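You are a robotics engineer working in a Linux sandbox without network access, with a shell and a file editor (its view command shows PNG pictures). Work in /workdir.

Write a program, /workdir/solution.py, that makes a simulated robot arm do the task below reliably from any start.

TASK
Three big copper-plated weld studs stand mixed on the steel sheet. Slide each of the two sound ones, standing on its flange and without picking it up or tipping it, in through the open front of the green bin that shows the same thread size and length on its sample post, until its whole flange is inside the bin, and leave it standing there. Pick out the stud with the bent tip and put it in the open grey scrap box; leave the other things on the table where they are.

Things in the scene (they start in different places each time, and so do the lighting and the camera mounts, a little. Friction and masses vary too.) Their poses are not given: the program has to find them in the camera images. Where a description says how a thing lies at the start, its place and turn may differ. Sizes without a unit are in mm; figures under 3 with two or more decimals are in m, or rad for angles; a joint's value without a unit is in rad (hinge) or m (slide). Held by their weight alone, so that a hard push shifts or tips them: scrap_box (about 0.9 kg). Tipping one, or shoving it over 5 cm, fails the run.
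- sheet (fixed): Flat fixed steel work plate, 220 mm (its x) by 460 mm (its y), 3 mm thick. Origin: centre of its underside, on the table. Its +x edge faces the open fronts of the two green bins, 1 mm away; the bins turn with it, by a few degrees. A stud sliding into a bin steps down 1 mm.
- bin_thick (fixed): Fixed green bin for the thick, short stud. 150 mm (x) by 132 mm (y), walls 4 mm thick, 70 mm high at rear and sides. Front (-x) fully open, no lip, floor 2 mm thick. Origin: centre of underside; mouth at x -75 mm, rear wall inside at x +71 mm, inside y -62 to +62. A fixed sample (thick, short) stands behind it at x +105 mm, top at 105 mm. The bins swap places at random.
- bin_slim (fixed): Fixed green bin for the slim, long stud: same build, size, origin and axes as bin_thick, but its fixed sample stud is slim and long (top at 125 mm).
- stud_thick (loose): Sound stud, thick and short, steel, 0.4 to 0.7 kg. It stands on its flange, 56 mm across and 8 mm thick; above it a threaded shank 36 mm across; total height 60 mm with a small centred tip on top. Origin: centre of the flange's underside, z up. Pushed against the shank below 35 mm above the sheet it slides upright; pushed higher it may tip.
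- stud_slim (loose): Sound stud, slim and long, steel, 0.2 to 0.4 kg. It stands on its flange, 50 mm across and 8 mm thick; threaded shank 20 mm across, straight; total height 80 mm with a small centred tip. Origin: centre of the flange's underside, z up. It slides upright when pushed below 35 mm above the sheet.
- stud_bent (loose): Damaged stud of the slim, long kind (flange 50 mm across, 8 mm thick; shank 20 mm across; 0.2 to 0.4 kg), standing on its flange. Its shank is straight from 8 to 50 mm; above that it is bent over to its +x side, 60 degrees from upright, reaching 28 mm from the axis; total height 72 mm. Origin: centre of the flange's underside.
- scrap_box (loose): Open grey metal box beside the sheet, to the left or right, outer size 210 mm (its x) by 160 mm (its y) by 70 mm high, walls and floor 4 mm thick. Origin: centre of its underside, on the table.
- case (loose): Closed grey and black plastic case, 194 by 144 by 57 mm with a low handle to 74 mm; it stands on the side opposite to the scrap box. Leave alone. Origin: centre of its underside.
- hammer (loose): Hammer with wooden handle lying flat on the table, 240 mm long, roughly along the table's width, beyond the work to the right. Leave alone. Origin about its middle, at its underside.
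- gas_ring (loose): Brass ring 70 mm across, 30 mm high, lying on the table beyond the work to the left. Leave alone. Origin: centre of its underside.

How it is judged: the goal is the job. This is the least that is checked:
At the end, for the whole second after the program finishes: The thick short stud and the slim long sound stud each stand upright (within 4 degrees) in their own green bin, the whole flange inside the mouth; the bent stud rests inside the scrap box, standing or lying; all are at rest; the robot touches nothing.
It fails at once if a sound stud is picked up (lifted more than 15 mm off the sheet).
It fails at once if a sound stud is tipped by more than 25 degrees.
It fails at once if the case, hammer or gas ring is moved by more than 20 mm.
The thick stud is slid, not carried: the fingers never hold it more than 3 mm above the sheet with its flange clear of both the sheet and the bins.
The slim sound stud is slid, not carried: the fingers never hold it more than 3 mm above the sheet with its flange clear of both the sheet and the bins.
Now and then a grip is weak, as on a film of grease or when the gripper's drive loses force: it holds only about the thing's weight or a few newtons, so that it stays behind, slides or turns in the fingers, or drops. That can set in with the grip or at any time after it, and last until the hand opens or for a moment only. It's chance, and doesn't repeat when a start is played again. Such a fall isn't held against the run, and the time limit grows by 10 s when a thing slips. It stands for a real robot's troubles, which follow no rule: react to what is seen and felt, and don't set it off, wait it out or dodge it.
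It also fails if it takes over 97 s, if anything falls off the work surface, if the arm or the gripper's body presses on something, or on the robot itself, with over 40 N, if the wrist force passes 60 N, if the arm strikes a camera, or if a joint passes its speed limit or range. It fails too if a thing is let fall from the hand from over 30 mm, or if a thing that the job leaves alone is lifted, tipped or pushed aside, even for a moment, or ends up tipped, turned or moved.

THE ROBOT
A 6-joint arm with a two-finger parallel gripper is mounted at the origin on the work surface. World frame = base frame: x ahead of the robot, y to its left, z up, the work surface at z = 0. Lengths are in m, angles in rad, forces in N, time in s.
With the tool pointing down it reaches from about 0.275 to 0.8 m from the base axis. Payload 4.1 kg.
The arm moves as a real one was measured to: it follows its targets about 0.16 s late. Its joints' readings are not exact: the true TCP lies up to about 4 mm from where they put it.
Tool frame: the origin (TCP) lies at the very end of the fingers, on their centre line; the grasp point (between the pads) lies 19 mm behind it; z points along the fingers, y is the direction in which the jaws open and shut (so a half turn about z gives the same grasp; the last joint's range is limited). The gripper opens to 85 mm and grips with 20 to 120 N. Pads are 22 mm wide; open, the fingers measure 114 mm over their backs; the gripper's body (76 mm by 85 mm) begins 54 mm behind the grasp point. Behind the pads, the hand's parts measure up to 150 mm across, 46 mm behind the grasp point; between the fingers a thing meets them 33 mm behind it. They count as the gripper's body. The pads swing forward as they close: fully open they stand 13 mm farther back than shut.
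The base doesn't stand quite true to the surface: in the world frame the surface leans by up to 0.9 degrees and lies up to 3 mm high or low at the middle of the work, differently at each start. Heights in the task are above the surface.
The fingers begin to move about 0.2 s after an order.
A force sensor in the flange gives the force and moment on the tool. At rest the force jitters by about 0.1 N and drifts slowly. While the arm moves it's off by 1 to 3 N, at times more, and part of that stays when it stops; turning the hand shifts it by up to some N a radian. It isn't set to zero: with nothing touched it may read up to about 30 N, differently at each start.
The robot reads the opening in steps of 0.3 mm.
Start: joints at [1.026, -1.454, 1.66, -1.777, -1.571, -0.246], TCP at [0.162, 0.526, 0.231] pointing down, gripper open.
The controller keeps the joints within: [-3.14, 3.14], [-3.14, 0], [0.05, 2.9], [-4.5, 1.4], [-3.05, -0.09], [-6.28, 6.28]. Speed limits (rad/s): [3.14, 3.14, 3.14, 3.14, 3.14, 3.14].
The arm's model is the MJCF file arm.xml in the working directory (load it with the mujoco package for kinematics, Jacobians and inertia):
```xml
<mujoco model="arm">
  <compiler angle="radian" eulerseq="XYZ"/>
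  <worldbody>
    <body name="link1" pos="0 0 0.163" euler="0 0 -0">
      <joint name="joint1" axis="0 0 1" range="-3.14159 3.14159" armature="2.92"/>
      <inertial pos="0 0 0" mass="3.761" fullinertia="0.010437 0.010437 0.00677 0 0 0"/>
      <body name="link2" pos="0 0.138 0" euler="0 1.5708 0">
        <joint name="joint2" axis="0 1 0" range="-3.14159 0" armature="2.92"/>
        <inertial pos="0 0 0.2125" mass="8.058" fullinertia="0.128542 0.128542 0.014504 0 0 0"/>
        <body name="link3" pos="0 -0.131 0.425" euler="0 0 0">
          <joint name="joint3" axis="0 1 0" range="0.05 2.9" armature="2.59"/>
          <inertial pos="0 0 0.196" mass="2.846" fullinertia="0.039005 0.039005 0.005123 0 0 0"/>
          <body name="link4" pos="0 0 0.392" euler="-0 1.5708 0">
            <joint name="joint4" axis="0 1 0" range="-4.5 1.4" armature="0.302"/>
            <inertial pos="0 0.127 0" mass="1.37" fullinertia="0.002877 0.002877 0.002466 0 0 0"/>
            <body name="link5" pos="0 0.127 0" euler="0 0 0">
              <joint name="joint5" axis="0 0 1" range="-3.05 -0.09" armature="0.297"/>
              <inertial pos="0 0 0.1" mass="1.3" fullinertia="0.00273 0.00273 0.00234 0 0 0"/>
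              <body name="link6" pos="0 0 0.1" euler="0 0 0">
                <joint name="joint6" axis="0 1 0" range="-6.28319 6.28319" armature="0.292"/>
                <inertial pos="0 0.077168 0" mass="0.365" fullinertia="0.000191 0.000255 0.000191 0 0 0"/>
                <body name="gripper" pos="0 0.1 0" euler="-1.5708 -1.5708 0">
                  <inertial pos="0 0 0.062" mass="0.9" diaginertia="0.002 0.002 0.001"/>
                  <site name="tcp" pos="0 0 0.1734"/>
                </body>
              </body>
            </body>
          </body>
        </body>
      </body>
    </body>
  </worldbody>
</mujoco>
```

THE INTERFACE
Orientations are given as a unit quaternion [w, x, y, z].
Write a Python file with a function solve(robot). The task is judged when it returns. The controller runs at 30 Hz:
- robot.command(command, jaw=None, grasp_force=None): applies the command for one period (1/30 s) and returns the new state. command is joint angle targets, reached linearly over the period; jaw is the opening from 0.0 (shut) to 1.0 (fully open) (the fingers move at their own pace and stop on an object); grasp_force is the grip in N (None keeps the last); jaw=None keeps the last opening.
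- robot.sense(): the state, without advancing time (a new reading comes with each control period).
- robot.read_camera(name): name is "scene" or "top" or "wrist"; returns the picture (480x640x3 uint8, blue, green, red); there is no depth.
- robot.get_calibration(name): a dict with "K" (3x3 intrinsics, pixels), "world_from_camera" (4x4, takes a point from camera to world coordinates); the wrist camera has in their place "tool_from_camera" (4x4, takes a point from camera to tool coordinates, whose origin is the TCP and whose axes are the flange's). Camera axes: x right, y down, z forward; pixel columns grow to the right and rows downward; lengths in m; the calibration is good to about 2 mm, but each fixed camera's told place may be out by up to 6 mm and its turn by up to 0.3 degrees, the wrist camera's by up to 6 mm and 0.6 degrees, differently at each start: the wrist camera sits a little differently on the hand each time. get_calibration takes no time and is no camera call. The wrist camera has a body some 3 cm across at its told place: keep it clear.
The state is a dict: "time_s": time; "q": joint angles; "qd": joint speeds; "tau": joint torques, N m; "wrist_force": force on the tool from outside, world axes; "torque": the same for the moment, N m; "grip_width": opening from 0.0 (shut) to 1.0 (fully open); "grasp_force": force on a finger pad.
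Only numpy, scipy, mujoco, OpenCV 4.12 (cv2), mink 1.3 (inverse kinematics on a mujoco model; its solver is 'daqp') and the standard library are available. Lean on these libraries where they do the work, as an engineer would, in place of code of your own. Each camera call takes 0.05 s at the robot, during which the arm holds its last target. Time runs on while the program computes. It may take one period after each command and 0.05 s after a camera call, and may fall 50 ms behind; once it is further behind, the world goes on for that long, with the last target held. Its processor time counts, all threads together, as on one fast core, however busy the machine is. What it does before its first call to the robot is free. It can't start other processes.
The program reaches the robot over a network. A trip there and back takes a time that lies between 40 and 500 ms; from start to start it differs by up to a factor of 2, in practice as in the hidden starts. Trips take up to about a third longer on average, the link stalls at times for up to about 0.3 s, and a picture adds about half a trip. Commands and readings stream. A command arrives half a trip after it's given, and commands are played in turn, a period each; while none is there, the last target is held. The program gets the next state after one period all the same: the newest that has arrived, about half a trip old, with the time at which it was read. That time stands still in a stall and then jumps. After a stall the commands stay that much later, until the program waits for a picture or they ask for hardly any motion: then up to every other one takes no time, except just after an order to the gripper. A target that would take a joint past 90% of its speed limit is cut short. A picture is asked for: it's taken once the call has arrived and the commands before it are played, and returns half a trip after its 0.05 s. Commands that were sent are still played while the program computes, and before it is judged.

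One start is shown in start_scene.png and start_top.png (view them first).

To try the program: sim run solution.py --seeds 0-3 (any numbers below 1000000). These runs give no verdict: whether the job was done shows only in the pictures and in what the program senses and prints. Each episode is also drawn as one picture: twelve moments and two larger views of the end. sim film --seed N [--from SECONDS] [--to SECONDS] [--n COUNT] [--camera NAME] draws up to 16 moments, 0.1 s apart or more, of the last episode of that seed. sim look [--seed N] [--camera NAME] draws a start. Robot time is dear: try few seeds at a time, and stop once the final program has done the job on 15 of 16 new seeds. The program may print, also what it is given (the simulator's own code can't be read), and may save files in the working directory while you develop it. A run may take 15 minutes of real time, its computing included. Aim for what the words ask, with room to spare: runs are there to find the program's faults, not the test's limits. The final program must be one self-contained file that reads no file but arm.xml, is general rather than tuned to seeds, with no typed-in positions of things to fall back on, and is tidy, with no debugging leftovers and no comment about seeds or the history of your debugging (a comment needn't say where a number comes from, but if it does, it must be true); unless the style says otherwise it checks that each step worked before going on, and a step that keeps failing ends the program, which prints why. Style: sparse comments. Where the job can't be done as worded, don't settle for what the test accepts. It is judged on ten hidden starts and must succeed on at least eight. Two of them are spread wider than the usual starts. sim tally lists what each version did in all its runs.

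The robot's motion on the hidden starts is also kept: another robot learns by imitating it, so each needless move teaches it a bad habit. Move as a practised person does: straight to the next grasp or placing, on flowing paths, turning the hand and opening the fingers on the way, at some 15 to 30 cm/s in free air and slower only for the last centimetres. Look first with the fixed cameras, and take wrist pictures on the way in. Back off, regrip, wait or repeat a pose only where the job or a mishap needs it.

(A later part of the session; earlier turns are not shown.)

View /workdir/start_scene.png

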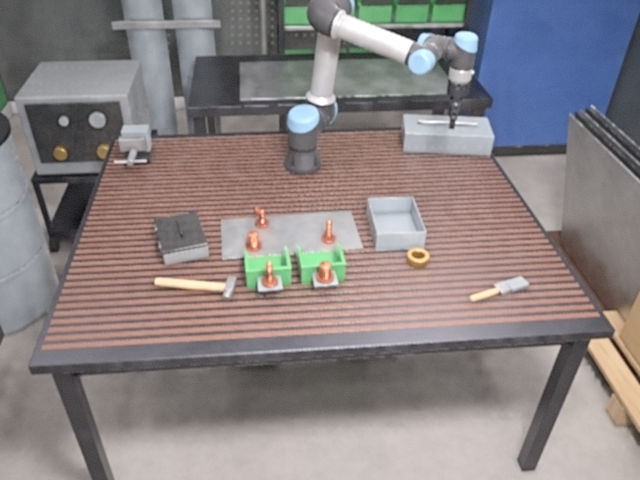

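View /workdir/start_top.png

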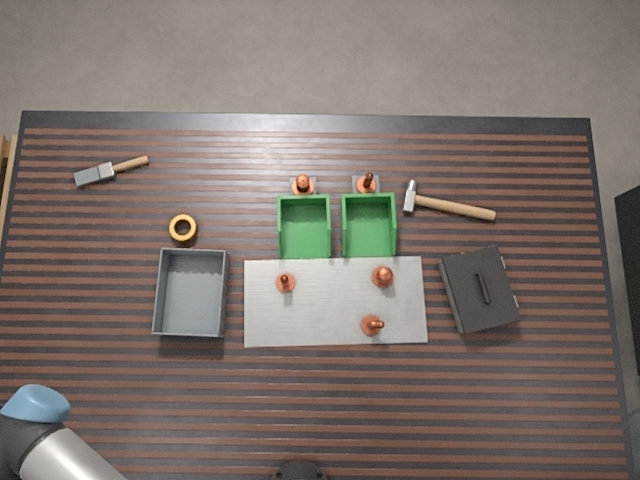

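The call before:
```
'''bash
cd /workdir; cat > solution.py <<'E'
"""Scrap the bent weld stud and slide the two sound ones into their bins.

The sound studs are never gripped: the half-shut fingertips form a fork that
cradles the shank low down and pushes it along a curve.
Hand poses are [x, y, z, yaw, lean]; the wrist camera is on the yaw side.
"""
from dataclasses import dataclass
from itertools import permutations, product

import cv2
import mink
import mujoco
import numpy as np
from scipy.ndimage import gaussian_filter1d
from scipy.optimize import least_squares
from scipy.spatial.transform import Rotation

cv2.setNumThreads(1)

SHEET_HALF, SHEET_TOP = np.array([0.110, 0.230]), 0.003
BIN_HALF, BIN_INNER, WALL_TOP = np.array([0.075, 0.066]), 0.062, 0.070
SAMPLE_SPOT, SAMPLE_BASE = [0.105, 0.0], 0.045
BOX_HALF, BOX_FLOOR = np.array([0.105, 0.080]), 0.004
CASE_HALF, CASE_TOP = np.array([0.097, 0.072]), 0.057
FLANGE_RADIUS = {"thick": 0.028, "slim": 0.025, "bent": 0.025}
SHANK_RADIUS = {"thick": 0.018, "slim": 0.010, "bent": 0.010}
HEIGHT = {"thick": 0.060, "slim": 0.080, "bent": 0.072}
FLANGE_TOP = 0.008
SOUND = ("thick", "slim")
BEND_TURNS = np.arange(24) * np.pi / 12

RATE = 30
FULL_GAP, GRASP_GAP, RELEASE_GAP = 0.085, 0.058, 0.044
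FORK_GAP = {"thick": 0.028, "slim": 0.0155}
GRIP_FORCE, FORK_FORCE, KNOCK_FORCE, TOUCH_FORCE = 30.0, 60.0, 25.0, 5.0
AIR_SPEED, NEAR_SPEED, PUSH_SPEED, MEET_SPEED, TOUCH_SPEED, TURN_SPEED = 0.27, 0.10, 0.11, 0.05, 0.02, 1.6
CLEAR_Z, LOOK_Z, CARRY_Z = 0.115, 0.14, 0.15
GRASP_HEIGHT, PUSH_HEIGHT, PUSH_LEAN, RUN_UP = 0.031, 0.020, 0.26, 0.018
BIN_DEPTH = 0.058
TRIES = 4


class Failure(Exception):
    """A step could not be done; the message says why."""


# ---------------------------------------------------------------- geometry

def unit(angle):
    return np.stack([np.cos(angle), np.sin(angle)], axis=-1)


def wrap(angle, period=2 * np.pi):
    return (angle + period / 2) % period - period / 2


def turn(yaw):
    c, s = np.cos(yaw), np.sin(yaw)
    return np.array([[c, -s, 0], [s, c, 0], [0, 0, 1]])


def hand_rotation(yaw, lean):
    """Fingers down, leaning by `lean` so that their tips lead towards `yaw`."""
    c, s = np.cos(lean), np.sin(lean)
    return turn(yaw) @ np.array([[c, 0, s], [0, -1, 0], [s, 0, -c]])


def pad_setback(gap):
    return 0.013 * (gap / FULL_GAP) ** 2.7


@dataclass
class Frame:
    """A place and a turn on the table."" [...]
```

View /workdir/m0.png

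```text
0 0.89 0.0321 8.0 [0.02 0.01] 195 [('thick', 0.43, 0.25), ('slim', 0.44, 0.06)]
1 0.74 0.03185 1.4 [-0.02 -0.1 ] 165 [('thick', 0.29, 0.32), ('slim', 0.26, 0.06)]
2 0.52 0.03225 2.5 [-0.06  0.12] 240 [('thick', 0.3, 0.21), ('slim', 0.22, 0.06)]
3 0.52 0.032 13.4 [0.04 0.18] 300 [('slim', 0.36, 0.17), ('thick', 0.52, 0.06)]
4 0.47 0.032 6.9 [0.03 0.03] 195 [('slim', 0.41, 0.18), ('thick', 0.46, 0.06)]
5 0.52 0.03205 6.7 [-0.01  0.16] 240 [('slim', 0.24, 0.25), ('thick', 0.28, 0.06)]
6 0.49 0.032 13.0 [-0.   -0.06] 135 [('slim', 0.47, 0.25), ('thick', 0.51, 0.06)]
7 0.59 0.03205 3.9 [-0.01  0.14] 210 [('thick', 0.21, 0.31), ('slim', 0.32, 0.06)]
8 0.53 0.03205 7.1 [-0.04 -0.15] 120 [('thick', 0.23, 0.3), ('slim', 0.22, 0.06)]
9 0.53 0.03195 0.2 [-0.02  0.05] 210 [('slim', 0.34, 0.4), ('thick', 0.3, 0.1)]
10 0.91 0.03195 14.9 [0.02 0.15] 255 [('slim', 0.37, 0.2), ('thick', 0.29, 0.06)]
11 0.48 0.03185 18.8 [ 0.03 -0.18] 0 [('thick', 0.3, 0.26), ('slim', 0.51, 0.06)]
12 0.52 0.032 1.5 [0.07 0.08] 255 [('slim', 0.42, 0.25), ('thick', 0.4, 0.06)]
13 0.57 0.0322 3.1 [ 0.01 -0.15] 165 [('slim', 0.3, 0.25), ('thick', 0.27, 0.06)]
14 0.54 0.0321 19.0 [0.03 0.12] 90 [('slim', 0.33, 0.26), ('thick', 0.49, 0.06)]
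15 0.6 0.032 14.9 [-0.   -0.04] 240 [('slim', 0.31, 0.25), ('thick', 0.25, 0.07)]
16 0.51 0.032 12.4 [0.02 0.02] 75 [('thick', 0.28, 0.26), ('slim', 0.26, 0.07)]
17 0.49 0.032 14.0 [0.04 0.06] 135 [('thick', 0.4, 0.18), ('slim', 0.5, 0.06)]
18 0.51 0.03195 2.4 [-0.05  0.1 ] 195 [('thick', 0.16, 0.99), ('slim', 0.4, 0.17), ('thick', 0.35, 0.06)]
19 0.46 0.032 0.7 [-0.02 -0.18] 135 [('thick', 0.11, 0.62), ('slim', 0.4, 0.24), ('thick', 0.26, 0.07)]
20 0.73 0.03215 10.9 [-0.    0.18] 135 [('thick', 0.34, 0.28), ('slim', 0.36, 0.06)]
21 0.54 0.03225 0.0 [-0.06 -0.  ] 105 [('slim', 0.42, 0.26), ('thick', 0.52, 0.06)]
22 0.7 0.03205 0.0 [-0.05 -0.12] 120 [('thick', 0.3, 0.4), ('slim', 0.48, 0.1)]
23 0.66 0.032 1.1 [-0.02  0.02] 195 [('thick', 0.45, 0.2), ('slim', 0.43, 0.07)]
```

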